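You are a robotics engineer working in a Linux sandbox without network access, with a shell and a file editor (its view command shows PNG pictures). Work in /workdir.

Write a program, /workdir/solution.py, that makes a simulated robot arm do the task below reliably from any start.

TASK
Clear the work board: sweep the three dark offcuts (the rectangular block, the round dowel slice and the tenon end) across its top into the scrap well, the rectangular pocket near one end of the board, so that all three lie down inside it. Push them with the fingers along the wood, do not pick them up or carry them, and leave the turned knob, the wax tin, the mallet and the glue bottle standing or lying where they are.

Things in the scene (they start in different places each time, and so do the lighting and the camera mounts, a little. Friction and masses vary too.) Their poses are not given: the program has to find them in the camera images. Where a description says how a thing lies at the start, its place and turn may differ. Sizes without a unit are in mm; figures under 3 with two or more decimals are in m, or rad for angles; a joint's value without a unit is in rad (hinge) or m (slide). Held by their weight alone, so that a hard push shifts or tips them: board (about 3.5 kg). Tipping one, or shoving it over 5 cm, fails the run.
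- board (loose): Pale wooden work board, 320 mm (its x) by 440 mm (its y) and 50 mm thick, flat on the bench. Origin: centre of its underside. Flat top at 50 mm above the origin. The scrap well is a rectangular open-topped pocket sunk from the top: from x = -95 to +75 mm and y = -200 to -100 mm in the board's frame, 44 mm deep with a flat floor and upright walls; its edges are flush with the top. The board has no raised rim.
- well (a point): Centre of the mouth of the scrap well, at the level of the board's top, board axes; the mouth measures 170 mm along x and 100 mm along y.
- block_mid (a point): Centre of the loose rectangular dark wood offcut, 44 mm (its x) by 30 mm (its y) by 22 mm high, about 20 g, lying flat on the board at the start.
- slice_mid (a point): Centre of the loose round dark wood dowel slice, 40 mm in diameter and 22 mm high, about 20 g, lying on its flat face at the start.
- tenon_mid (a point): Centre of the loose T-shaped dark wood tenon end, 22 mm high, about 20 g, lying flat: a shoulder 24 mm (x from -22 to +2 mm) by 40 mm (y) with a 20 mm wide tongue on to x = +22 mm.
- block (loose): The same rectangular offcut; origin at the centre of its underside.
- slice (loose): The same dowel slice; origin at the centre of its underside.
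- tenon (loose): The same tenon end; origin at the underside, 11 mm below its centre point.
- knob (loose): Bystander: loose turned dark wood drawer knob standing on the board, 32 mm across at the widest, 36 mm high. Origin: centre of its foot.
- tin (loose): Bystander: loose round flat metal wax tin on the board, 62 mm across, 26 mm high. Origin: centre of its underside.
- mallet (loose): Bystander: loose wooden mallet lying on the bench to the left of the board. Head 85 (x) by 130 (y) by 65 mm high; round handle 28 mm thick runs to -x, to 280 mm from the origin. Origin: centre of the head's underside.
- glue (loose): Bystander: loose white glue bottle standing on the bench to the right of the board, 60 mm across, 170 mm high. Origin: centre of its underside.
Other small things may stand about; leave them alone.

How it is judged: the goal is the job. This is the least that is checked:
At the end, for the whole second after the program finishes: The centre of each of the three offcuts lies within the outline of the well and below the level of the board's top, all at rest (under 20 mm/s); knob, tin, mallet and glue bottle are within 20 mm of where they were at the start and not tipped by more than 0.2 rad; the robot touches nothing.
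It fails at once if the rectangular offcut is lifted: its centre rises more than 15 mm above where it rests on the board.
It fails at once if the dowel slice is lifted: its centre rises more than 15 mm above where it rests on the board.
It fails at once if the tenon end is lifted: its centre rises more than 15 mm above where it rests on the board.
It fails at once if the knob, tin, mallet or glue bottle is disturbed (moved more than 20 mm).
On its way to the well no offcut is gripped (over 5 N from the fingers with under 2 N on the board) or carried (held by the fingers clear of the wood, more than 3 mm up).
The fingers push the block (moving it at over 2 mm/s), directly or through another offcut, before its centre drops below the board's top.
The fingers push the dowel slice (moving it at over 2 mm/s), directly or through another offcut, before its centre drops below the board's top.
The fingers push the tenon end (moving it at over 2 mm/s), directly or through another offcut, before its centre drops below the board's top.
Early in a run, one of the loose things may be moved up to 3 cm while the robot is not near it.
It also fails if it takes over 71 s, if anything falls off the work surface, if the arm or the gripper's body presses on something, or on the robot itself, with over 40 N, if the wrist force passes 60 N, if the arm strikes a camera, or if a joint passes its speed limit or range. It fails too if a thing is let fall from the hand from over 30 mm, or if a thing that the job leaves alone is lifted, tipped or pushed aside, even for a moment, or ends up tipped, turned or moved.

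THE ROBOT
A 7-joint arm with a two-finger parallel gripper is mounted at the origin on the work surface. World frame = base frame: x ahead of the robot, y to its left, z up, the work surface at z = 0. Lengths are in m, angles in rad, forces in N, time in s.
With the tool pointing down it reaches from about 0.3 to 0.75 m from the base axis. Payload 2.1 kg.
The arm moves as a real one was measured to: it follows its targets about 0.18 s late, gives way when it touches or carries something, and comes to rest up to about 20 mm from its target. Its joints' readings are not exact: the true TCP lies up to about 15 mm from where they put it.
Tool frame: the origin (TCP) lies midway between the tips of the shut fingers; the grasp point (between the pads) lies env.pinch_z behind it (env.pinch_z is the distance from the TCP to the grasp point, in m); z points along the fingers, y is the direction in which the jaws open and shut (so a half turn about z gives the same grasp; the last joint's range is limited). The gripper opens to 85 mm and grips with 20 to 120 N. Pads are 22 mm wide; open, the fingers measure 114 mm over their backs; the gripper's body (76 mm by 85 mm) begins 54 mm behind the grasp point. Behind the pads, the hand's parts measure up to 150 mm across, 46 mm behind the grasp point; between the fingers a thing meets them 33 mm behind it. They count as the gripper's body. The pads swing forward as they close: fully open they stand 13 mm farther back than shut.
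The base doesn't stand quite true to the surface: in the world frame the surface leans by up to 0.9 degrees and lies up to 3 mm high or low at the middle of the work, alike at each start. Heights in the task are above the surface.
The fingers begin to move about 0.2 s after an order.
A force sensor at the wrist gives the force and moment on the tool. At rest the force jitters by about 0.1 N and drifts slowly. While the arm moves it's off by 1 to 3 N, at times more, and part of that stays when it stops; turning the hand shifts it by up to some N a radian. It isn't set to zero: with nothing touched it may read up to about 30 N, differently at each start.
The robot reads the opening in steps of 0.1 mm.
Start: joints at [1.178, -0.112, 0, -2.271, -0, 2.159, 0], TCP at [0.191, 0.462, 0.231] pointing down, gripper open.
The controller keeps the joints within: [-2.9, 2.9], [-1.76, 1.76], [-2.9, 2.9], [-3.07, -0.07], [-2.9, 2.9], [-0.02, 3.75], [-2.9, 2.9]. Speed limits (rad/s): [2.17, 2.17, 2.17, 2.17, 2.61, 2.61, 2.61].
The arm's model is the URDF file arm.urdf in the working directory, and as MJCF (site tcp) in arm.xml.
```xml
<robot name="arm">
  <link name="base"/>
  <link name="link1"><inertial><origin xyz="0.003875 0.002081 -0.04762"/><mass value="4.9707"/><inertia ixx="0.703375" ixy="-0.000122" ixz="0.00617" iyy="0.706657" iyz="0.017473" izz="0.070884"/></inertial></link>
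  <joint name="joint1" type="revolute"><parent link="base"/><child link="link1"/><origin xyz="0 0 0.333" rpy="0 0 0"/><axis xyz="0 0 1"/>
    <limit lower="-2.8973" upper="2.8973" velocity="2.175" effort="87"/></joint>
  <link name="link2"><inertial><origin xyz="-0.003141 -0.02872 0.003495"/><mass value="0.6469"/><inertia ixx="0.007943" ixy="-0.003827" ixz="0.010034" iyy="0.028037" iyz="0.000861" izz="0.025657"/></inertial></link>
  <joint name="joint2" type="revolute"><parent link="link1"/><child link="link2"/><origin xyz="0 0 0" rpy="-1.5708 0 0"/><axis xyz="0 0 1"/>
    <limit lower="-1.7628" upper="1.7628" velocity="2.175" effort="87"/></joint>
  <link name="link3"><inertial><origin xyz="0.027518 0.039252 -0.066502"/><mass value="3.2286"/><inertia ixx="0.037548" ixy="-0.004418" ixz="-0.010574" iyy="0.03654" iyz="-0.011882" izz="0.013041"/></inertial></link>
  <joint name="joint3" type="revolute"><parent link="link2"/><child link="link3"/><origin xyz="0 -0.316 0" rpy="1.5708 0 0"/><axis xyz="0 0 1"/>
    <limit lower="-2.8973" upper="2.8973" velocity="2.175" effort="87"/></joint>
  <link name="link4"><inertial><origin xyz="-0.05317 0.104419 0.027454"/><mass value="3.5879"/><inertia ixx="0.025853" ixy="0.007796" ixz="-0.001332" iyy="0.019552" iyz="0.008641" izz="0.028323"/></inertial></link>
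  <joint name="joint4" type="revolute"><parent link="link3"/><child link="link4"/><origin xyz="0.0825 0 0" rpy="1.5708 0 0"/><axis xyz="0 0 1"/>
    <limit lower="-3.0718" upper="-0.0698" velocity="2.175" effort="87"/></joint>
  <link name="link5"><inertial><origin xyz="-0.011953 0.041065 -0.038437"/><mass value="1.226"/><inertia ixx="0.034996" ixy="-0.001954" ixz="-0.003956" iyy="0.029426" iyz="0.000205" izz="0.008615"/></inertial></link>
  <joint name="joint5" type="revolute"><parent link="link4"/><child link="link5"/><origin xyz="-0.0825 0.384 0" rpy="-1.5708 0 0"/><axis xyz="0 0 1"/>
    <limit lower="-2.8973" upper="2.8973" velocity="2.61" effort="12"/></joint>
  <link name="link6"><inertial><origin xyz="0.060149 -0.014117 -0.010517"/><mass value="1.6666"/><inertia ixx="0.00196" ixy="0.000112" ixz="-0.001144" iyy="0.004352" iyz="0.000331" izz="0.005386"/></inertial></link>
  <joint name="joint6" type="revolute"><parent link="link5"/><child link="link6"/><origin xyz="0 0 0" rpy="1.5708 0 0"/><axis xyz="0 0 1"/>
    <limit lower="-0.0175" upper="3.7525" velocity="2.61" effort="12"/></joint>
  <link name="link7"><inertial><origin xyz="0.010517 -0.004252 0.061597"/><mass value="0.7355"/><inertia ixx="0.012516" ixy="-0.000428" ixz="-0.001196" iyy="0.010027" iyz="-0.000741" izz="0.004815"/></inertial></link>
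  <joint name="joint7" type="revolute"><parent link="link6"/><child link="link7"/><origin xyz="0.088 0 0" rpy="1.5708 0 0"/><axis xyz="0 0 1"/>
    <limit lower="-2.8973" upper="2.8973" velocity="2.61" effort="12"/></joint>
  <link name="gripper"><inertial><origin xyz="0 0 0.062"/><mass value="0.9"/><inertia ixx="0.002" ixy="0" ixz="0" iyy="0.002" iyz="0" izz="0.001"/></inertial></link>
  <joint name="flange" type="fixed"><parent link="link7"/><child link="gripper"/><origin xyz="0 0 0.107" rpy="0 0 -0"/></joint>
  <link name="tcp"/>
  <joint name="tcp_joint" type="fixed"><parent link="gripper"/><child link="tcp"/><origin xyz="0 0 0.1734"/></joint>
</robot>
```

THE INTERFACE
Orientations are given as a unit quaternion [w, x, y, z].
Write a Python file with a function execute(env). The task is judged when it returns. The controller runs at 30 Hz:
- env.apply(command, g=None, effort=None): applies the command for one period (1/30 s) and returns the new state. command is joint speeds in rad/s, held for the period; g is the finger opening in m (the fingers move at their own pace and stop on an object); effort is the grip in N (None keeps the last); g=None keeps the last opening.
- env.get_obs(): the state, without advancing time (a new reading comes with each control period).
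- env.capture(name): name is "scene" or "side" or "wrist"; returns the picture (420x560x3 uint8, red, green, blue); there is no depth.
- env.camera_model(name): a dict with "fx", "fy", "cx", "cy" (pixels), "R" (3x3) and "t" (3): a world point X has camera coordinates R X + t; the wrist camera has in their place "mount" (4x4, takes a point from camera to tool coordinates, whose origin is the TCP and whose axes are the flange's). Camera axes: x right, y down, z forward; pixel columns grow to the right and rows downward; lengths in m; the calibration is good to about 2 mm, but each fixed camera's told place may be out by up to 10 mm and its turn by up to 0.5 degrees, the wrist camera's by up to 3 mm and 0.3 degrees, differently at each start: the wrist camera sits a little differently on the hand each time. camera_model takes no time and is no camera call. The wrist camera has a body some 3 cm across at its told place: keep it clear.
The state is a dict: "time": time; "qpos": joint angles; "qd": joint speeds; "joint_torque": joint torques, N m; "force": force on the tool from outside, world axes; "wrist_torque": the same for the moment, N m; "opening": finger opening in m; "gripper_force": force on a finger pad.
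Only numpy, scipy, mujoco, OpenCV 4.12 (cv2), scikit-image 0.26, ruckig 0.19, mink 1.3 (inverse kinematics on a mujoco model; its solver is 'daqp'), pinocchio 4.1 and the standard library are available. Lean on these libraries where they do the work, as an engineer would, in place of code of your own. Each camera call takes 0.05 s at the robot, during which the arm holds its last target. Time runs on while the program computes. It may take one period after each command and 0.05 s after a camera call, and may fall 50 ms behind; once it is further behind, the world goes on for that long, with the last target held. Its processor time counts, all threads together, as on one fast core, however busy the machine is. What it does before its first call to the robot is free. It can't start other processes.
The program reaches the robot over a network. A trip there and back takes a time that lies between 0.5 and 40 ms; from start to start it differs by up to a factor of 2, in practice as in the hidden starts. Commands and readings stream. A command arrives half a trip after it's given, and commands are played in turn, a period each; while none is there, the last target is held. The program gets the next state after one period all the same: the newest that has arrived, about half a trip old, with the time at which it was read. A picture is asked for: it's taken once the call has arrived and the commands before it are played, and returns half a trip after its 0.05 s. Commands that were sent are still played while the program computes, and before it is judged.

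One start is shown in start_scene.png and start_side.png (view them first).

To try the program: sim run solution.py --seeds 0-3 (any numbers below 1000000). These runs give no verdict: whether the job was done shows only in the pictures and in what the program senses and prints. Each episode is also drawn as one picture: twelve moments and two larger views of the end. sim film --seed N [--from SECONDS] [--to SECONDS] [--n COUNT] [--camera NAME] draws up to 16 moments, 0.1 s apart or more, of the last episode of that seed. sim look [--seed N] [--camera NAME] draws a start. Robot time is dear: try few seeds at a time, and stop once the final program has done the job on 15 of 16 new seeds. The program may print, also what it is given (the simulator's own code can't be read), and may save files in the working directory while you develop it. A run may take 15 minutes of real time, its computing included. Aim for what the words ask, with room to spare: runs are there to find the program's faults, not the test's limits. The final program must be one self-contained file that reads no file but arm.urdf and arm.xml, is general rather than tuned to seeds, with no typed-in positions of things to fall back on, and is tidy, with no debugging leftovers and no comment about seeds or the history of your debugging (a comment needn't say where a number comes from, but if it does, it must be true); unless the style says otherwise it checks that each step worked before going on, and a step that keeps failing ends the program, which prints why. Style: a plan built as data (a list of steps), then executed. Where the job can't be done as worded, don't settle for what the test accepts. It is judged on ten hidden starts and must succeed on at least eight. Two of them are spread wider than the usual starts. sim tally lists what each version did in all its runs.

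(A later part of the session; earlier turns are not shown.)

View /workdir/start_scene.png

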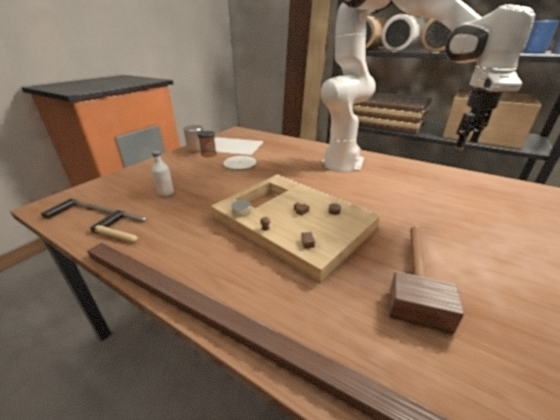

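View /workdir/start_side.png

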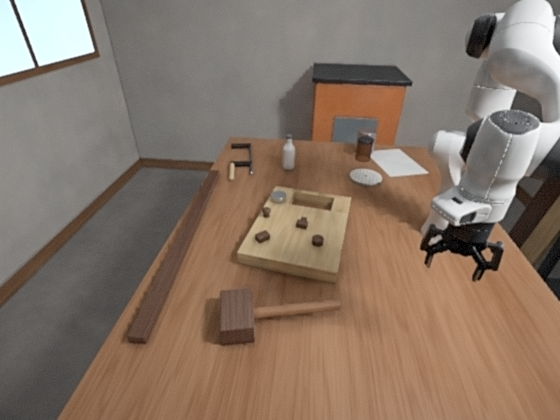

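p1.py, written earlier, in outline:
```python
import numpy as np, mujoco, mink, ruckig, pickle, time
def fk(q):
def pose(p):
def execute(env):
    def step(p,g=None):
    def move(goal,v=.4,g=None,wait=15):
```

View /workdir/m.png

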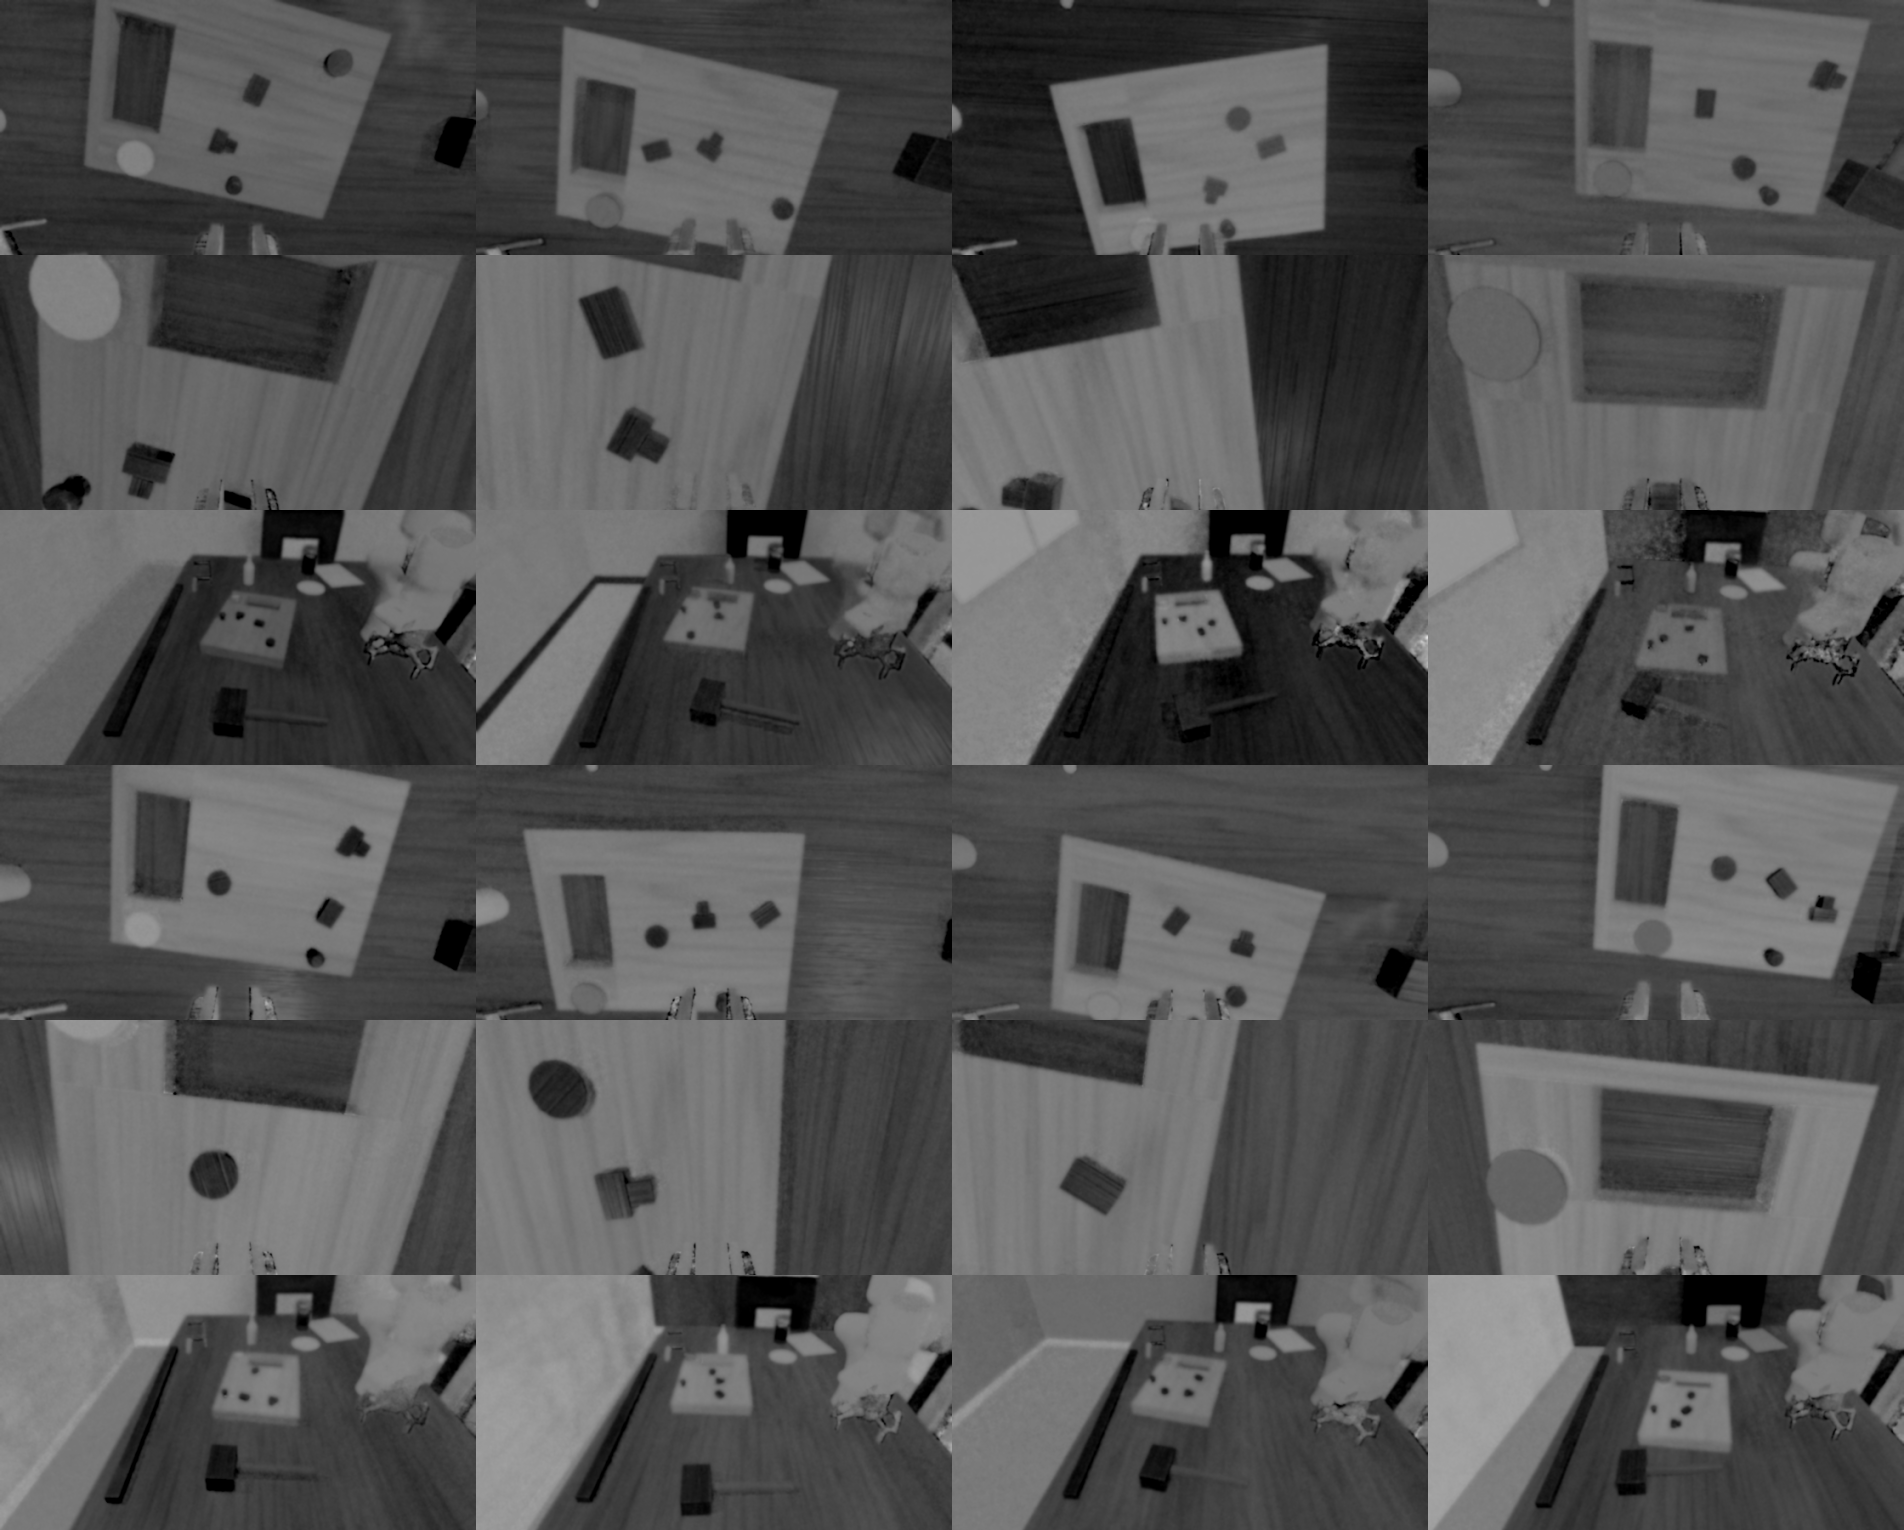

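```bash
cd /workdir; cat > solution.py <<'E'
"""Sweep the three offcuts across the work board into its scrap well.

The fixed cameras say roughly where the board is, the wrist camera maps what is
on it, and three light touches measure its top.  Each offcut is then pushed
with the fingers a little apart, steered by the wrist camera along a curve that
keeps clear of everything else.  PLAN, at the end, lists the steps.

"World" is the world as the joint readings give it.  The board frame has the
board's axes and its origin in the middle of the top face.
"""
from collections import namedtuple
from itertools import product

import cv2
import mink
import mujoco
import numpy as np
import ruckig
from scipy.ndimage import map_coordinates
from scipy.optimize import least_squares, linear_sum_assignment
from scipy.spatial.transform import Rotation

cv2.setNumThreads(1)

# ---- The task's sizes (m) ----
BOARD_HALF = np.array([0.160, 0.220])
BOARD_HEIGHT = 0.050
WELL_LO = np.array([-0.095, -0.200])
WELL_HI = np.array([0.075, -0.100])
WELL_DEPTH = 0.044
TIME_LIMIT = 71.0

# ---- The robot ----
DT = 1 / 30
LAG = 0.18
JOINT_SPEED = 0.8 * np.array([2.17] * 4 + [2.61] * 3)
PAD_HALF = 0.011             # half a pad's width, along the push
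FINGER_GAP = 0.017           # two contacts, too close for the tenon's tongue to enter
FINGER_RADIUS = 0.016        # the fingers' footprint: two such discs ...
FINGER_SIDE = 0.011          # ... this far to each side of the TCP
WRIST_TURN = 2.6             # usable turn of the last joint

# ---- How the job is done ----
SURVEY_HEIGHT = 0.34         # TCP heights above the board's top
HOVER_HEIGHT = 0.075
PUSH_HEIGHT = 0.008
STANDOFF = 0.010             # the fingers come down this far behind an offcut
PUSH_SPEED = 0.07
TOUCH_SPEED = 0.025
TOUCH_FORCE = 3.5
JAM_FORCE = 12.0
SLOTS = np.array([-0.060, -0.010, 0.040])   # three places along the well, one per offcut


class StepFailed(Exception):
    """A step did not have the effect it should."""


# ---------------------------------------------------------------- geometry

def wrap(angle):
    return (angle + np.pi) % (2 * np.pi) - np.pi


def unit(angle):
    return np.stack([np.cos(angle), np.sin(angle)], axis=-1)


def turned(points, angle):
    c, s = np.cos(angle), np.sin(angle)
    return points @ np.array([[c, s], [-s, c]])


def frame(position, rotvec):
    pose = np.eye(4)
    pose[:3, :3] = Rotation.from_rotvec(rotvec).as_matrix()
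    pose[:3, 3] = position
    return pose


def transform(pose, points):
    return points @ pose[:3, :3].T + pose[:3, 3]


def at_height(xy, z):
    xy = np.asarray(xy, float)
    return np.concatenate([xy, np.full(xy.shape[:-1] + (1,), z)], axis=-1)


def yaw_of(pose):
    return np.arctan2(pose[1, 0], pose[0, 0])


def rectangle(lo, hi):
    return np.array([lo, (hi[0], lo[1]), hi, (lo[0], hi[1])], float)


def circle(radius):
    return radius * unit(np.linspace(0, 2 * np.pi, 24, endpoint=False))


def grid(lo, hi, cell):
    """Points of a regular grid, indexed [row (y), column (x)]."""
    axes = [np.arange(a, b + cell / 2, cell) for a, b in zip(lo, hi)]
    return np.stack(np.meshgrid(*axes), axis=-1)


def on_top(xy, margin):
    """Which points lie on the board's top, at least margin from any edge."""
    in_well = np.all((xy > WELL_LO - margin) & (xy < WELL_HI + margin), axis=-1)
    return np.all(np.abs(xy) < BOARD_HALF - margin, axis=-1) & ~in_well


def prism(outline, height):
    return np.vstack([at_height(outline, 0), at_height(outline, height)])


# Each shape is a set of convex parts about its centre of mass; `period` is the
# turn after which it looks the same (0 if it is round).
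Shape = namedtuple("Shape", "parts period radius")
SHAPES = {
    "block": Shape([prism(rectangle((-0.022, -0.015), (0.022, 0.015)), 0.022)], np.pi, 0.027),
    "slice": Shape([prism(circle(0.020), 0.022)], 0, 0.020),
    "tenon": Shape([prism(rectangle((-0.0185, -0.020), (0.0055, 0.020)), 0.022),
                    prism(rectangle((0.0055, -0.010), (0.0255, 0.010)), 0.022)], 2 * np.pi, 0.028),
    "knob": Shape([np.vstack([at_height(circle(0.010), 0), at_height(circle(0.016), 0.026)])], 0, 0.016),
    "tin": Shape([prism(circle(0.031), 0.026)], 0, 0.031),
}
OFFCUTS = ("block", "slice", "tenon")

# A thing on the board, in the board frame; `match` is how well its shape fitted (at most 1).
Thing = namedtuple("Thing", "xy angle radius match")


# ------------------------------------------------------------------ the arm

def tool_pose(ref):
    """The pose of a tool pointing down, from (x, y, z, yaw)."""
    return frame(ref[:3], [0, 0, ref[3]]) @ np.diag([1.0, -1, -1, 1])


class Arm:
    """Cartesian control of the downward tool, with the arm's droop trimmed out."""

    def __init__(self, env):
        self.env = env
        self.model = mujoco.MjModel.from_xml_path("arm.xml")
        self.data = mujoco.MjData(self.model)
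        self.obs = env.get_obs()
        self.target = mink.Configuration(self.model, self.obs["qpos"])
        self.tool_task = mink.FrameTask("tcp", "site", 1.0, 1.0)
        self.elbow_task = mink.PostureTask(self.model, [0, 0, 0.05, 0, 0, 0, 0])
        self.elbow_task.set_target(self.obs["qpos"])
        pose = self.pose()
        self.ref = np.append(pose[:3, 3], yaw_of(pose))
        self.history = [np.append(self.time, self.ref)]
        self.trim = np.zeros(6)

    @property
    def time(self):
        return self.obs["time"]

    def pose(self):
        self.data.qpos[:] = self.obs["qpos"]
        mujoco.mj_kinematics(self.model, self.data)
        pose = np.eye(4)
        pose[:3, :3] = self.data.site("tcp").xmat.reshape(3, 3)
        pose[:3, 3] = self.data.site("tcp").xpos
        return pose

    def error(self, ref):
        want, have = tool_pose(ref), self.pose()
        turn = Rotation.from_matrix(want[:3, :3] @ have[:3, :3].T).as_rotvec()
        return np.append(want[:3, 3] - have[:3, 3], turn)

    def update_trim(self):
        """Integrate the tracking error, unless the arm has lately moved fast."""
        past = np.array(self.history)
        due, before = (np.array([np.interp(self.time - ago, past[:, 0], c) for c in past[:, 1:].T])
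                       for ago in (LAG, LAG + 0.1))
        if np.linalg.norm(due[:3] - before[:3]) < 0.012 and abs(due[3] - before[3]) < 0.08:
            limit = np.array([0.025] * 3 + [0.06] * 3)
            self.trim = np.clip(self.trim + 2.2 * DT * self.error(due), -limit, limit)

    def step(self, ref):
        """Aim at ref for one control period."""
        self.update_trim()
        self.ref = np.array(ref, float)
        goal = tool_pose(self.ref)
        goal[:3, :3] = Rotation.from_rotvec(self.trim[3:]).as_matrix() @ goal[:3, :3]
        goal[:3, 3] += self.trim[:3]
        self.tool_task.set_target(mink.SE3.from_matrix(goal))
        speed = mink.solve_ik(self.target, [self.tool_task, self.elbow_task], DT, "daqp", 1e-4)
        speed /= max(1.0, np.max(np.abs(speed) / JOINT_SPEED))
        self.target.integrate_inplace(speed, DT)
        self.obs = self.env.apply(speed, FINGER_GAP)
        self.history = self.history[-20:] + [np.append(self.time, self.ref)]

    def move(self, goal, speed=0.4, guard=None):
        """Go straight to goal.  With a guard (N), stop and fail on meeting more force."""
        request = ruckig.InputParameter(4)
        request.current_position, request.target_position = self.ref, goal
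        request.max_velocity = [speed] * 3 + [1.5]
        request.max_acceleration = [1.2] * 3 + [5.0]
        request.max_jerk = [8.0] * 3 + [30.0]
        request.synchronization = ruckig.Synchronization.Phase
        trajectory = ruckig.Trajectory(4)
        ruckig.Ruckig(4).calculate(request, trajectory)
        rest = self.obs["force"]
        for t in np.arange(DT, trajectory.duration + DT, DT):
            self.step(trajectory.at_time(min(t, trajectory.duration))[0])
            if guard and np.linalg.norm(self.obs["force"] - rest) > guard:
                raise StepFailed("the fingers met something on their way")

    def settle(self, tolerance):
        """Wait until the tool is nearly still and within tolerance of its aim."""
        for n in range(45):
            self.step(self.ref)
            still = np.max(np.abs(self.obs["qd"])) < 0.05
            if n >= 5 and still and np.linalg.norm(self.error(self.ref)[:3]) < tolerance:
                return
        if np.linalg.norm(self.error(self.ref)[:3]) > 3 * tolerance:
            raise StepFailed("the arm did not reach its target")

    def touch(self, lowest):
        """Creep down until the fingertips meet something; return where they are."""
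        forces = []
        while self.ref[2] > lowest:
            self.step(self.ref - [0, 0, TOUCH_SPEED * DT, 0])
            forces.append(self.obs["force"][2])
            if len(forces) > 6 and min(forces[-2:]) - np.median(forces[:-2]) > TOUCH_FORCE:
                return self.pose()[:3, 3]
        raise StepFailed("the fingers did not find the board's top")

    def view(self, name="wrist"):
        image = self.env.capture(name)
        self.obs = self.env.get_obs()
        return View(image, self.env.camera_model(name), self.pose())


# ------------------------------------------------------------------- vision

class View:
    """One picture, as colour cues that can be read off at points in space.

    `yellow` is high on the pale board, in shadow or not, and low on the bench,
    the well's floor and dark wood.  `grey` is high on metal.
    """

    def __init__(self, image, camera, tool):
        self.tool = tool
        self.focal = np.array([camera["fx"], camera["fy"]])
        self.centre = np.array([camera["cx"], camera["cy"]])
        smooth = cv2.GaussianBlur(image.astype(np.float32), (0, 0), 0.9)
        red, green, blue = cv2.split(cv2.log(smooth + 4))
        self.yellow = green - 0.6 * red - 0.4 * blue
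        self.grey = blue - red
        self.light = green
        self.clear = np.ones_like(green)
        if "mount" in camera:
            self.pose = tool @ camera["mount"]
            column, row = self.pixels(tool, np.array([-PAD_HALF, 0, 0])).astype(int)
            self.clear[row - 8:, column - 60:column + 60] = 0     # the fingers
            self.clear[row + 40:] = 0                             # their linkage
        else:
            self.pose = np.eye(4)
            self.pose[:3, :3] = camera["R"].T
            self.pose[:3, 3] = -camera["R"].T @ camera["t"]

    def eye(self, pose):
        """The camera's place in the frame `pose`."""
        return transform(np.linalg.inv(pose), self.pose[:3, 3])

    def pixels(self, pose, points):
        local = transform(np.linalg.inv(self.pose) @ pose, points)
        return local[..., :2] / np.maximum(local[..., 2:], 1e-3) * self.focal + self.centre

    def sample(self, pose, points, *cues):
        """For a 2-D array of points in the frame `pose`: which are seen, then each cue."""
        where = self.pixels(pose, points).astype(np.float32)
        seen, *values = (cv2.remap(cue, where, None, cv2.INTER_LINEAR) for cue in (self.clear, *cues))
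        return seen > 0.99, *values


def search_board(views, height, centre, span, yaws):
    """The board's pose whose outline best fits the views, within span of centre."""
    cell = 0.005
    half = round((np.linalg.norm(BOARD_HALF) + 0.01) / cell) * cell
    points = grid(centre - span - half, centre + span + half, cell)
    edges = np.zeros(points.shape[:2], np.float32)
    for view in views:
        seen, yellow = view.sample(np.eye(4), at_height(points, height), view.yellow)
        slope = np.array(np.gradient(cv2.GaussianBlur(yellow, (0, 0), 1.2)))
        slope *= cv2.erode(seen.astype(np.uint8), np.ones((7, 7))) / np.hypot(np.hypot(*slope), 0.006)
        # Summed over a region, this gives the inward rise of yellow along its outline.
        edges -= np.gradient(slope[0], axis=0) + np.gradient(slope[1], axis=1)
    window = grid((-half, -half), (half, half), cell)
    fits = []
    for yaw in yaws:
        template = on_top(turned(window, -yaw), 0).astype(np.float32)
        _, score, _, place = cv2.minMaxLoc(cv2.matchTemplate(edges, template, cv2.TM_CCORR))
        fits.append((score, yaw, place))
    _, yaw, place = max(fits)
    return frame(np.append(centre - span + cell * np.array(place), BOARD_HEIGHT), [0, 0, yaw])


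def board_edges():
    """Points along the top's outer and well edges, with normals pointing into the wood."""
    points, normals = [], []
    for corners, side in ((rectangle(-BOARD_HALF, BOARD_HALF), 1), (rectangle(WELL_LO, WELL_HI), -1)):
        for start, end in zip(corners, np.roll(corners, -1, axis=0)):
            length = np.linalg.norm(end - start)
            along = (end - start) / length
            for distance in np.arange(0.015, length - 0.012, 0.008):
                points.append(start + distance * along)
                normals.append(side * turned(along, np.pi / 2))
    return np.array(points), np.array(normals)


EDGE_POINTS, EDGE_NORMALS = board_edges()


def refine_board(view, board, reach, free):
    """Fit the board's pose to the edges in view, sought within reach of where expected.

    `free` picks which of (x, y, z, roll, pitch, yaw) may change.  Returns the
    pose and the share of the whole outline that agrees with it.
    """
    offsets = np.arange(-reach - 0.004, reach + 0.0045, 0.001)
    across = EDGE_POINTS[:, None] + offsets[:, None] * EDGE_NORMALS[:, None]
    seen, yellow = view.sample(board, at_height(across, 0), view.yellow)
    rise = cv2.filter2D(yellow, -1, np.array([[-1, -1, -1, 0, 1, 1, 1]]) / 3)[:, 4:-4]
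    eye = view.eye(board)
    wall_hidden = np.sum((eye[:2] - EDGE_POINTS) * EDGE_NORMALS, axis=1) > 0
    use = seen.all(axis=1) & wall_hidden & (rise.max(axis=1) > 0.015)
    if use.sum() < 10:
        return board, 0.0
    rays = at_height(across[use, rise[use].argmax(axis=1) + 4], 0) - eye

    def change(x):
        full = np.zeros(6)
        full[free] = x
        return frame(full[:3] * 0.01, full[3:] * 0.02)

    def misfit(x):
        back = np.linalg.inv(change(x))
        origin, direction = transform(back, eye), rays @ back[:3, :3].T
        hits = origin[:2] - origin[2] * direction[:, :2] / direction[:, 2:]
        return np.append(np.sum((hits - EDGE_POINTS[use]) * EDGE_NORMALS[use], axis=1) / 0.002, x)

    fit = least_squares(misfit, np.zeros(len(free)), loss="soft_l1", xtol=1e-3, ftol=1e-3)
    return board @ change(fit.x), np.sum(np.abs(fit.fun[:use.sum()]) < 1.5) / len(use)


class TopMap:
    """A view laid onto a patch of the board's top.

    `dark` and `metal` run from -1 (bare board) to +1 (dark wood, or metal), and
    are 0 where nothing can be told.
    """

    CELL = 0.001
    HALF = 50       # cells from a template's middle to its side

    def __init__(self, view, board, lo, hi):
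        self.eye = view.eye(board)
        self.points = grid(lo - self.HALF * self.CELL, hi + self.HALF * self.CELL, self.CELL)
        pale = view.yellow + 0.03 * view.light
        seen, pale, grey = view.sample(board, at_height(self.points, 0), pale, view.grey)
        known = seen & on_top(self.points, 0.004)
        if known.sum() < 500:
            raise StepFailed("that part of the board is out of view")
        bare_pale, bare_grey = np.percentile(pale[known][::7], 60), np.median(grey[known][::7])
        self.dark = (known * np.clip((bare_pale - pale - 0.035) / 0.02, -1, 1)).astype(np.float32)
        self.metal = (known * np.clip((grey - bare_grey - 0.25) / 0.1, -1, 1)).astype(np.float32)

    def peaks(self, evidence, radius, level):
        """Centres of the blobs that fill more than `level` of a disc of this radius."""
        size = 2 * round(radius / self.CELL) + 1
        disc = cv2.getStructuringElement(cv2.MORPH_ELLIPSE, (size, size)).astype(np.float32)
        filled = cv2.filter2D(np.maximum(evidence, 0), -1, disc / disc.sum())
        found = []
        while filled.max() > level and len(found) < 8:
            column, row = cv2.minMaxLoc(filled)[3]
            found.append(self.points[row, column])
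            cv2.circle(filled, (column, row), size, 0, -1)
        return found

    def silhouette(self, shape, xy, angle):
        template = np.zeros((2 * self.HALF + 1,) * 2, np.uint8)
        for part in shape.parts:
            spread = self.eye[2] / (self.eye[2] - part[:, 2:])
            cast = self.eye[:2] + (xy + turned(part[:, :2], angle) - self.eye[:2]) * spread
            corners = np.round(16 * ((cast - xy) / self.CELL + self.HALF)).astype(np.int32)
            cv2.fillConvexPoly(template, cv2.convexHull(corners), 1, shift=4)
        return template.astype(np.float32)

    def fit(self, evidence, name, xy, reach):
        """Best placing of a shape within reach of xy: (its score in cells, the Thing)."""
        shape = SHAPES[name]
        size = self.HALF + round(reach / self.CELL)
        middle = np.round((xy - self.points[0, 0]) / self.CELL)
        patch = cv2.getRectSubPix(evidence, (2 * size + 1,) * 2, tuple(middle))
        fits = []
        for angle in np.arange(0, shape.period + 1e-6, np.pi / 12):
            template = self.silhouette(shape, xy, angle)
            _, score, _, place = cv2.minMaxLoc(cv2.matchTemplate(patch, template, cv2.TM_CCORR))
            fits.append((score, angle, place, template.sum()))
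        score, angle, place, area = max(fits)
        found = self.points[0, 0] + (middle + place - size + self.HALF) * self.CELL
        return score, Thing(found, angle, shape.radius, score / area)


def map_things(view, board):
    """Everything on the board's top, by name.  Unknown blobs are listed as strangers."""
    top = TopMap(view, board, -BOARD_HALF, BOARD_HALF)
    metal = top.peaks(top.metal, 0.025, 0.4)
    if not metal:
        raise StepFailed("the tin was not found")
    things = {"tin": top.fit(top.metal, "tin", metal[0], 0.025)[1]}
    blobs = [xy for xy in top.peaks(top.dark, 0.014, 0.3) if np.linalg.norm(xy - metal[0]) > 0.036]
    names = OFFCUTS + ("knob",)
    fits = [[top.fit(top.dark, name, xy, 0.016) for name in names] for xy in blobs]
    scores = np.array([[score for score, _ in row] for row in fits]).reshape(-1, len(names))
    scores[:, -1] += 0.5 * scores.max(initial=0)        # the knob is always there
    chosen = dict(zip(*linear_sum_assignment(scores, maximize=True)))
    for i, xy in enumerate(blobs):
        if i in chosen:
            things[names[chosen[i]]] = fits[i][chosen[i]][1]
        else:
            things[f"stranger {i}"] = Thing(xy, 0.0, 0.020, 0.0)
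    if "knob" not in things:
        raise StepFailed("the knob was not found")
    return things


def track(view, board, name, xy, reach):
    """Find one offcut again, within reach of xy."""
    top = TopMap(view, board, xy - reach, xy + reach)
    thing = top.fit(top.dark, name, xy, reach)[1]
    if thing.match < 0.25:
        raise StepFailed(f"the {name} is not where it was expected")
    return thing


# ----------------------------------------------------------------- planning

Route = namedtuple("Route", "cost name path heading")


def clearance(points, radius, things):
    """Gap between discs at these points and the nearest of the things."""
    gaps = [np.linalg.norm(points - thing.xy, axis=-1) - thing.radius - radius for thing in things]
    return np.min(gaps, axis=0) if gaps else np.ones(points.shape[:-1])


def finger_clearance(tcp, heading, things):
    side = FINGER_SIDE * unit(heading + np.pi / 2)
    return np.minimum(clearance(tcp + side, FINGER_RADIUS, things),
                      clearance(tcp - side, FINGER_RADIUS, things))


def start_point(name, thing, heading):
    """Where the fingers come down to push this offcut along heading."""
    outline = turned(np.vstack(SHAPES[name].parts)[:, :2], thing.angle)
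    behind = np.max(-unit(heading) @ outline.T, axis=-1)
    return thing.xy - (behind + PAD_HALF + STANDOFF)[..., None] * unit(heading)


def plan_route(name, things, drops, board):
    """The cheapest of a family of cubic curves from an offcut to the well's edge."""
    thing = things[name]
    offcuts = [t for n, t in things.items() if n in OFFCUTS and n != name]
    bystanders = [t for n, t in things.items() if n not in OFFCUTS]
    first, last, slot = np.array(list(product(np.radians(np.arange(-180, 1, 10)),
                                              np.radians([-120, -105, -90, -75, -60]),
                                              np.linspace(SLOTS[0], SLOTS[-1], 9)))).T
    end = np.stack([slot, np.full_like(slot, min(WELL_HI[1], thing.xy[1] - 0.02))], axis=-1)
    handle = 0.35 * np.linalg.norm(end - thing.xy, axis=1, keepdims=True)
    controls = np.stack([np.broadcast_to(thing.xy, end.shape), thing.xy + handle * unit(first),
                         end - handle * unit(last), end], axis=1)
    t = np.linspace(0, 1, 31)[:, None]
    paths = np.hstack([(1 - t) ** 3, 3 * t * (1 - t) ** 2, 3 * t ** 2 * (1 - t), t ** 3]) @ controls
    steps = np.gradient(paths, axis=1)
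    lengths = np.linalg.norm(steps, axis=-1)
    headings = np.unwrap(np.arctan2(steps[..., 1], steps[..., 0]), axis=1)
    bends = np.abs(np.gradient(headings, axis=1))
    fingers = paths - (thing.radius + PAD_HALF) * unit(headings)
    start = start_point(name, thing, first)

    def swept_gap(others):
        return np.minimum(clearance(paths, thing.radius, others),
                          finger_clearance(fingers, headings, others))

    def shortfall(gap, wanted):
        return np.maximum(1 - gap / wanted, 0) ** 2

    landing_gap = finger_clearance(start, first, offcuts + bystanders)
    bystander_gap = swept_gap(bystanders)
    overhang = np.max(np.abs(start) - BOARD_HALF, axis=-1) + FINGER_RADIUS
    edge_gap = np.min(BOARD_HALF - np.abs(paths), axis=(1, 2))
    world = transform(board, at_height(fingers, 0))
    wrist = wrap(headings + yaw_of(board) + np.pi - np.arctan2(world[..., 1], world[..., 0]))
    cost = (lengths.sum(axis=1) + 0.06 * bends.sum(axis=1) + 0.05 * np.abs(last + np.pi / 2)
            + 0.3 * np.maximum(0.06 * np.max(bends / lengths, axis=1) - 1, 0)
            + 1.0 * shortfall(bystander_gap, 0.04).max(axis=1)
            + 1.0 * shortfall(bystander_gap, 0.04).mean(axis=1)
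            + 0.5 * shortfall(swept_gap(offcuts), 0.02).max(axis=1)
            + 0.5 * shortfall(landing_gap, 0.025)
            + 10.0 * np.maximum(overhang, 0)
            + 4.0 * np.min(np.abs(slot[:, None] - SLOTS), axis=1)
            + sum(0.8 * shortfall(np.abs(slot - drop), 0.05) for drop in drops))
    allowed = ((landing_gap > 0.005) & (bystander_gap[:, 3:].min(axis=1) > 0.004)
               & (overhang < 0.025) & (edge_gap > 0.015) & (np.abs(wrist).max(axis=1) < WRIST_TURN))
    cost[~allowed] = np.inf
    best = np.argmin(cost)
    run_out = end[best] + np.linspace(0.01, 0.1, 10)[:, None] * unit(last[best])
    return Route(cost[best], name, np.vstack([paths[best], run_out]), first[best])


def aim_along(path, xy):
    """Heading from xy to a point a little farther along the path."""
    along = np.append(0, np.cumsum(np.linalg.norm(np.diff(path, axis=0), axis=1)))
    ahead = along[np.argmin(np.linalg.norm(path - xy, axis=1))] + 0.05
    return np.arctan2(np.interp(ahead, along, path[:, 1]) - xy[1],
                      np.interp(ahead, along, path[:, 0]) - xy[0])


# ---------------------------------------------------------------- the steps

class Job:
    """What is known of the scene, and the steps that act on it."""

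    def __init__(self, env):
        self.arm = Arm(env)
        self.board = None       # the board frame in the world
        self.seen_from_above = None
        self.things = {}
        self.touches = []       # world points on the board's top
        self.drops = []         # board x at which offcuts went over the edge

    def offcuts_left(self):
        return [name for name in OFFCUTS if name in self.things]

    def ref(self, xy, height, heading):
        """Tool aim over a board point, with the camera's side leading along heading."""
        point = transform(self.board, at_height(xy, height))
        azimuth = np.arctan2(point[1], point[0])
        return np.append(point, azimuth + wrap(heading + yaw_of(self.board) + np.pi - azimuth))

    def place_of(self, tool):
        """A tool pose as (board point, heading)."""
        local = np.linalg.inv(self.board) @ tool
        return local[:2, 3], wrap(yaw_of(local) - np.pi)

    def level_board(self):
        """Set the board's height and, given three touches, its lean to what was felt."""
        if not self.touches:
            return
        points = np.array(self.touches)
        offsets = points[:, :2] - self.board[:2, 3]
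        if len(points) >= 3:
            terms = np.column_stack([offsets, np.ones(len(points))])
            slope = np.linalg.lstsq(terms, points[:, 2], rcond=None)[0][:2]
        else:
            slope = np.zeros(2)
        centre = np.append(self.board[:2, 3], np.mean(points[:, 2] - offsets @ slope))
        self.board = frame(centre, [slope[1], -slope[0], 0]) @ frame([0, 0, 0], [0, 0, yaw_of(self.board)])

    def look_close(self, reach):
        """A wrist picture from low down; the edges in it keep the board's place true."""
        view = self.arm.view()
        self.board, _ = refine_board(view, self.board, reach, [0, 1])
        return view

    def rise(self):
        """Straight up to hover height, if lower."""
        xy, heading = self.place_of(tool_pose(self.arm.ref))
        height = self.ref(xy, HOVER_HEIGHT, heading)[2]
        if self.arm.ref[2] < height - 0.001:
            self.arm.move([*self.arm.ref[:2], height, self.arm.ref[3]])

    def find_board(self):
        views = [self.arm.view("scene"), self.arm.view("side")]
        self.board = search_board(views, BOARD_HEIGHT / 2, np.array([0.5, 0.0]), np.array([0.25, 0.35]),
                                  np.radians(np.arange(-90, 90, 6)))

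    def survey(self):
        """Look down on the whole board and map it afresh."""
        self.rise()
        heading = np.pi if abs(yaw_of(self.board)) < np.pi / 2 else 0.0
        self.arm.move(self.ref(-0.025 * unit(heading), SURVEY_HEIGHT, heading))
        self.arm.settle(0.01)
        view = self.arm.view()
        yaws = yaw_of(self.board) + np.add.outer([0, np.pi], np.radians(np.arange(-12, 13, 3))).ravel()
        board = search_board([view], BOARD_HEIGHT, self.board[:2, 3], np.array([0.07, 0.07]), yaws)
        for reach in (0.016, 0.006):
            board, support = refine_board(view, board, reach, [0, 1, 2, 3, 4, 5])
        if support < 0.3:
            raise StepFailed("the board's outline was not found")
        self.board = board
        try:
            self.things = map_things(view, board)
        finally:
            self.level_board()

    def take_stock(self):
        self.survey()
        if len(self.offcuts_left()) != len(OFFCUTS):
            raise StepFailed(f"only found {self.offcuts_left()}")

    def feel_top(self, near):
        """Touch the board at a free spot near the given board point."""
        spots = grid(-BOARD_HALF, BOARD_HALF, 0.01).reshape(-1, 2)
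        spots = spots[on_top(spots, 0.03)]
        gaps = clearance(spots, FINGER_RADIUS + FINGER_SIDE, self.things.values())
        spot = spots[np.argmin(np.linalg.norm(spots - near, axis=1) + 5 * np.maximum(0.045 - gaps, 0))]
        doubt = 0.014 if self.touches else 0.025
        heading = -np.pi / 2
        self.rise()
        self.arm.move(self.ref(spot, HOVER_HEIGHT, heading))
        self.arm.move(self.ref(spot, doubt, heading), 0.15)
        self.arm.settle(0.004)
        self.touches.append(self.arm.touch(self.ref(spot, -doubt - 0.008, heading)[2]))
        self.level_board()

    def sweep(self):
        """Push the offcut with the best route into the well, and see that it has gone."""
        before = self.offcuts_left()
        if not before:
            return
        route = min((plan_route(name, self.things, self.drops, self.board) for name in before),
                    key=lambda r: r.cost)
        if np.isinf(route.cost):
            raise StepFailed(f"no safe route for any of {before}")
        route = self.get_behind(route)
        drop = self.push(route)
        self.survey()
        if len(self.offcuts_left()) >= len(before):
            raise StepFailed(f"the {route.name} is still on the board")
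        self.drops.append(drop)
        print(f"{self.arm.time:.1f} s: the {route.name} is in the well")

    def get_behind(self, route):
        """Hover, find the offcut again close up, and lower the fingers behind it."""
        name, heading = route.name, route.heading
        self.arm.move(self.ref(start_point(name, self.things[name], heading), HOVER_HEIGHT, heading))
        self.arm.settle(0.006)
        view = self.look_close(0.015)
        thing = track(view, self.board, name, self.things[name].xy, 0.02)
        if np.linalg.norm(thing.xy - self.things[name].xy) > 0.015:
            raise StepFailed(f"the {name} has moved")
        self.things[name] = thing
        start = start_point(name, thing, heading)
        self.arm.move(self.ref(start, 0.04, heading), 0.15)
        self.arm.settle(0.003)
        self.arm.move(self.ref(start, PUSH_HEIGHT, heading), 0.06, guard=JAM_FORCE)
        self.arm.settle(0.003)
        return route

    def push(self, route):
        """Steer the offcut along its route and over the edge; return the x where it fell."""
        name, arm = route.name, self.arm
        bystanders = [t for n, t in self.things.items() if n not in OFFCUTS]
        tcp, heading = self.place_of(arm.pose())
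        lead = turned(self.things[name].xy - tcp, -heading)    # the offcut: ahead, and to the left
        rest = arm.obs["force"]
        stride = PUSH_SPEED * DT
        deadline = arm.time + 15
        while arm.time < deadline:
            tcp, heading = self.place_of(arm.pose())
            if (tcp + turned(lead, heading))[1] > WELL_HI[1] + 0.015:
                view = self.look_close(0.008)
                tcp, heading = self.place_of(view.tool)
                thing = track(view, self.board, name, tcp + turned(lead, heading), 0.014)
                lead = turned(thing.xy - tcp, -heading)
                if abs(lead[1]) > 0.022:
                    raise StepFailed(f"the {name} slipped off the fingers")
                if clearance(thing.xy, thing.radius, bystanders) < -0.004:
                    raise StepFailed(f"the {name} strayed too near a bystander")
            for _ in range(5):
                tcp, heading = self.place_of(tool_pose(arm.ref))
                centre = tcp + turned(lead, heading)
                if tcp[1] < WELL_HI[1]:
                    arm.settle(0.006)
                    return centre[0]
                # Turn about the offcut, as a car does about its rear axle, and
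                # side-step so as to stay behind its centre of mass.
                turn = stride * np.clip(wrap(aim_along(route.path, centre) - heading) / 0.03, -20, 20)
                off_line = lead[1] - np.clip(lead[1], -0.002, 0.002)
                sidestep = stride * np.clip(off_line / 0.02, -0.6, 0.6) - turn * lead[0]
                arm.step(self.ref(tcp + turned(np.array([stride, sidestep]), heading),
                                  PUSH_HEIGHT, heading + turn))
                if np.linalg.norm(arm.obs["force"] - rest) > JAM_FORCE:
                    raise StepFailed(f"pushing the {name} took too much force")
        raise StepFailed(f"the {name} did not reach the well")

    def confirm(self):
        if self.offcuts_left():
            raise StepFailed(f"still on the board: {self.offcuts_left()}")


# `recover` runs before each further try; `needs` is the time (s) a try must have left.
Step = namedtuple("Step", "title action args tries recover needs")

PLAN = [
    Step("find the board", Job.find_board, (), 1, None, 2),
    Step("map the board", Job.take_stock, (), 3, None, 5),
    Step("feel the top by the well", Job.feel_top, ((-0.03, -0.07),), 2, Job.survey, 6),
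    Step("feel the top at one corner", Job.feel_top, ((-0.10, 0.18),), 2, Job.survey, 6),
    Step("feel the top at the other corner", Job.feel_top, ((0.09, 0.18),), 2, Job.survey, 6),
    Step("map the board again", Job.take_stock, (), 3, None, 5),
    Step("sweep the first offcut", Job.sweep, (), 3, Job.survey, 10),
    Step("sweep the second offcut", Job.sweep, (), 3, Job.survey, 10),
    Step("sweep the third offcut", Job.sweep, (), 3, Job.survey, 10),
    Step("confirm that the board is clear", Job.confirm, (), 1, None, 0),
]


def run_step(job, step):
    """Try a step until it works; return whether it did."""
    for attempt in range(step.tries):
        if job.arm.time + step.needs > TIME_LIMIT:
            print(f"no time left to {step.title}")
            return False
        try:
            if attempt and step.recover:
                step.recover(job)
            step.action(job, *step.args)
            return True
        except StepFailed as why:
            print(f"{job.arm.time:.1f} s: could not {step.title}: {why}")
    return False


def execute(env):
    job = Job(env)
    for step in PLAN:
        if not run_step(job, step):
            print(f"Stopped: failed to {step.title}.")
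            job.rise()
            return
    print(f"Done after {job.arm.time:.1f} s.")
E
cat > off.py <<'E'
import pickle,glob,time,cv2,numpy as np
from solution import *
from p1 import fk
np.set_printoptions(precision=3,suppress=True,linewidth=200)
out=[]
for f in sorted(glob.glob('d/p*.pkl')):
    c,l,s=pickle.load(open(f,'rb')); k=3 if 'p1' in f else 2
    V=lambda i:View(s[i][1],c[s[i][0]],fk(s[i][2]['qpos']))
    t=time.process_time()
    b=search_board([V(0),V(1)],.025,np.array([.5,0]),np.array([.25,.35]),np.radians(np.arange(-90,90,6)))
    t1=time.process_time(); v=V(k)
    yaws = yaw_of(b) + np.add.outer([0, np.pi], np.radians(np.arange(-12, 13, 3))).ravel()
    b2=search_board([v],.05,b[:2,3],np.array([.07,.07]),yaws)
    for r in (.016,.006): b2,sup=refine_board(v,b2,r,list(range(6)))
    t2=time.process_time()
    print(f,b[:3,3],round(yaw_of(b),3),b2[:3,3],round(yaw_of(b2),3),b2[:2,2],round(sup,2))
    top=TopMap(v,b2,-BOARD_HALF,BOARD_HALF)
    im=np.dstack([top.metal,top.dark,top.dark])*100+120; im=im.astype(np.uint8).copy()
    try:
        th=map_things(v,b2); t3=time.process_time()
        R=[plan_route(n,th,[],b2) for n in OFFCUTS if n in th]; t4=time.process_time()
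        px=lambda p:np.round((p-top.points[0,0])*1000).astype(np.int32)
        for n,x in th.items():
            for p in SHAPES.get(n,SHAPES['knob']).parts: cv2.polylines(im,[px(turned(p[:len(p)//2,:2],x.angle)+x.xy)],True,(0,0,255))
            cv2.putText(im,'%s %.2f'%(n,x.match),tuple(px(x.xy)+[-30,-30]),0,.45,(255,255,255))
        for r in R: cv2.polylines(im,[px(r.path)],False,(0,255,0),2 if r.cost==min(q.cost for q in R) else 1)
        print('   ',np.diff([t,t1,t2,t3,t4]),[round(r.cost,2) for r in R])
    except StepFailed as e: print(e)
    out.append(im)
cv2.imwrite('m.png',np.vstack([np.hstack(out[:4]),np.hstack(out[4:8])]))
E
OMP_NUM_THREADS=1 python off.py
```

View /workdir/m.png

```text
d/p1_282782.pkl [ 0.53  -0.035  0.05 ] -0.209 [ 0.544 -0.017  0.059] -0.217 [-0.03  -0.004] 0.64
    [0.039 0.03  0.261 0.045] [np.float64(inf), np.float64(inf), np.float64(inf)]
d/p2_23044.pkl [ 0.56 -0.09  0.05] -0.209 [ 0.585 -0.074  0.058] -0.188 [-0.033 -0.   ] 0.72
    [0.031 0.03  0.219 0.041] [np.float64(inf), np.float64(inf), np.float64(inf)]
d/p2_23582.pkl [ 0.575 -0.02   0.05 ] 0.209 [ 0.594 -0.015  0.062] 0.157 [-0.026 -0.005] 0.73
the tin was not found
d/p2_24856.pkl [0.495 0.02  0.05 ] -0.105 [0.511 0.041 0.059] -0.074 [-0.032 -0.006] 0.59
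    [0.031 0.03  0.267 0.05 ] [np.float64(inf), np.float64(inf), np.float64(inf)]
d/p2_26973.pkl [ 0.49 -0.03  0.05] -0.105 [ 0.495 -0.016  0.059] -0.131 [-0.03  -0.015] 0.59
    [0.031 0.03  0.277 0.05 ] [np.float64(inf), np.float64(0.08), np.float64(inf)]
d/p2_27529.pkl [ 0.605 -0.08   0.05 ] 0.0 [ 0.599 -0.108  0.064] 0.01 [-0.034 -0.003] 0.74
    [0.031 0.03  0.27  0.052] [np.float64(inf), np.float64(inf), np.float64(inf)]
d/p2_28105.pkl [ 0.635 -0.055  0.05 ] -0.209 [ 0.648 -0.05   0.062] -0.192 [-0.028 -0.017] 0.41
    [0.033 0.031 0.222 0.042] [np.float64(inf), np.float64(inf), np.float64(inf)]
d/p2_29020.pkl [0.495 0.055 0.05 ] -0.105 [0.501 0.079 0.057] -0.115 [-0.036 -0.007] 0.57
    [0.031 0.031 0.272 0.05 ] [np.float64(inf), np.float64(inf), np.float64(inf)]
```

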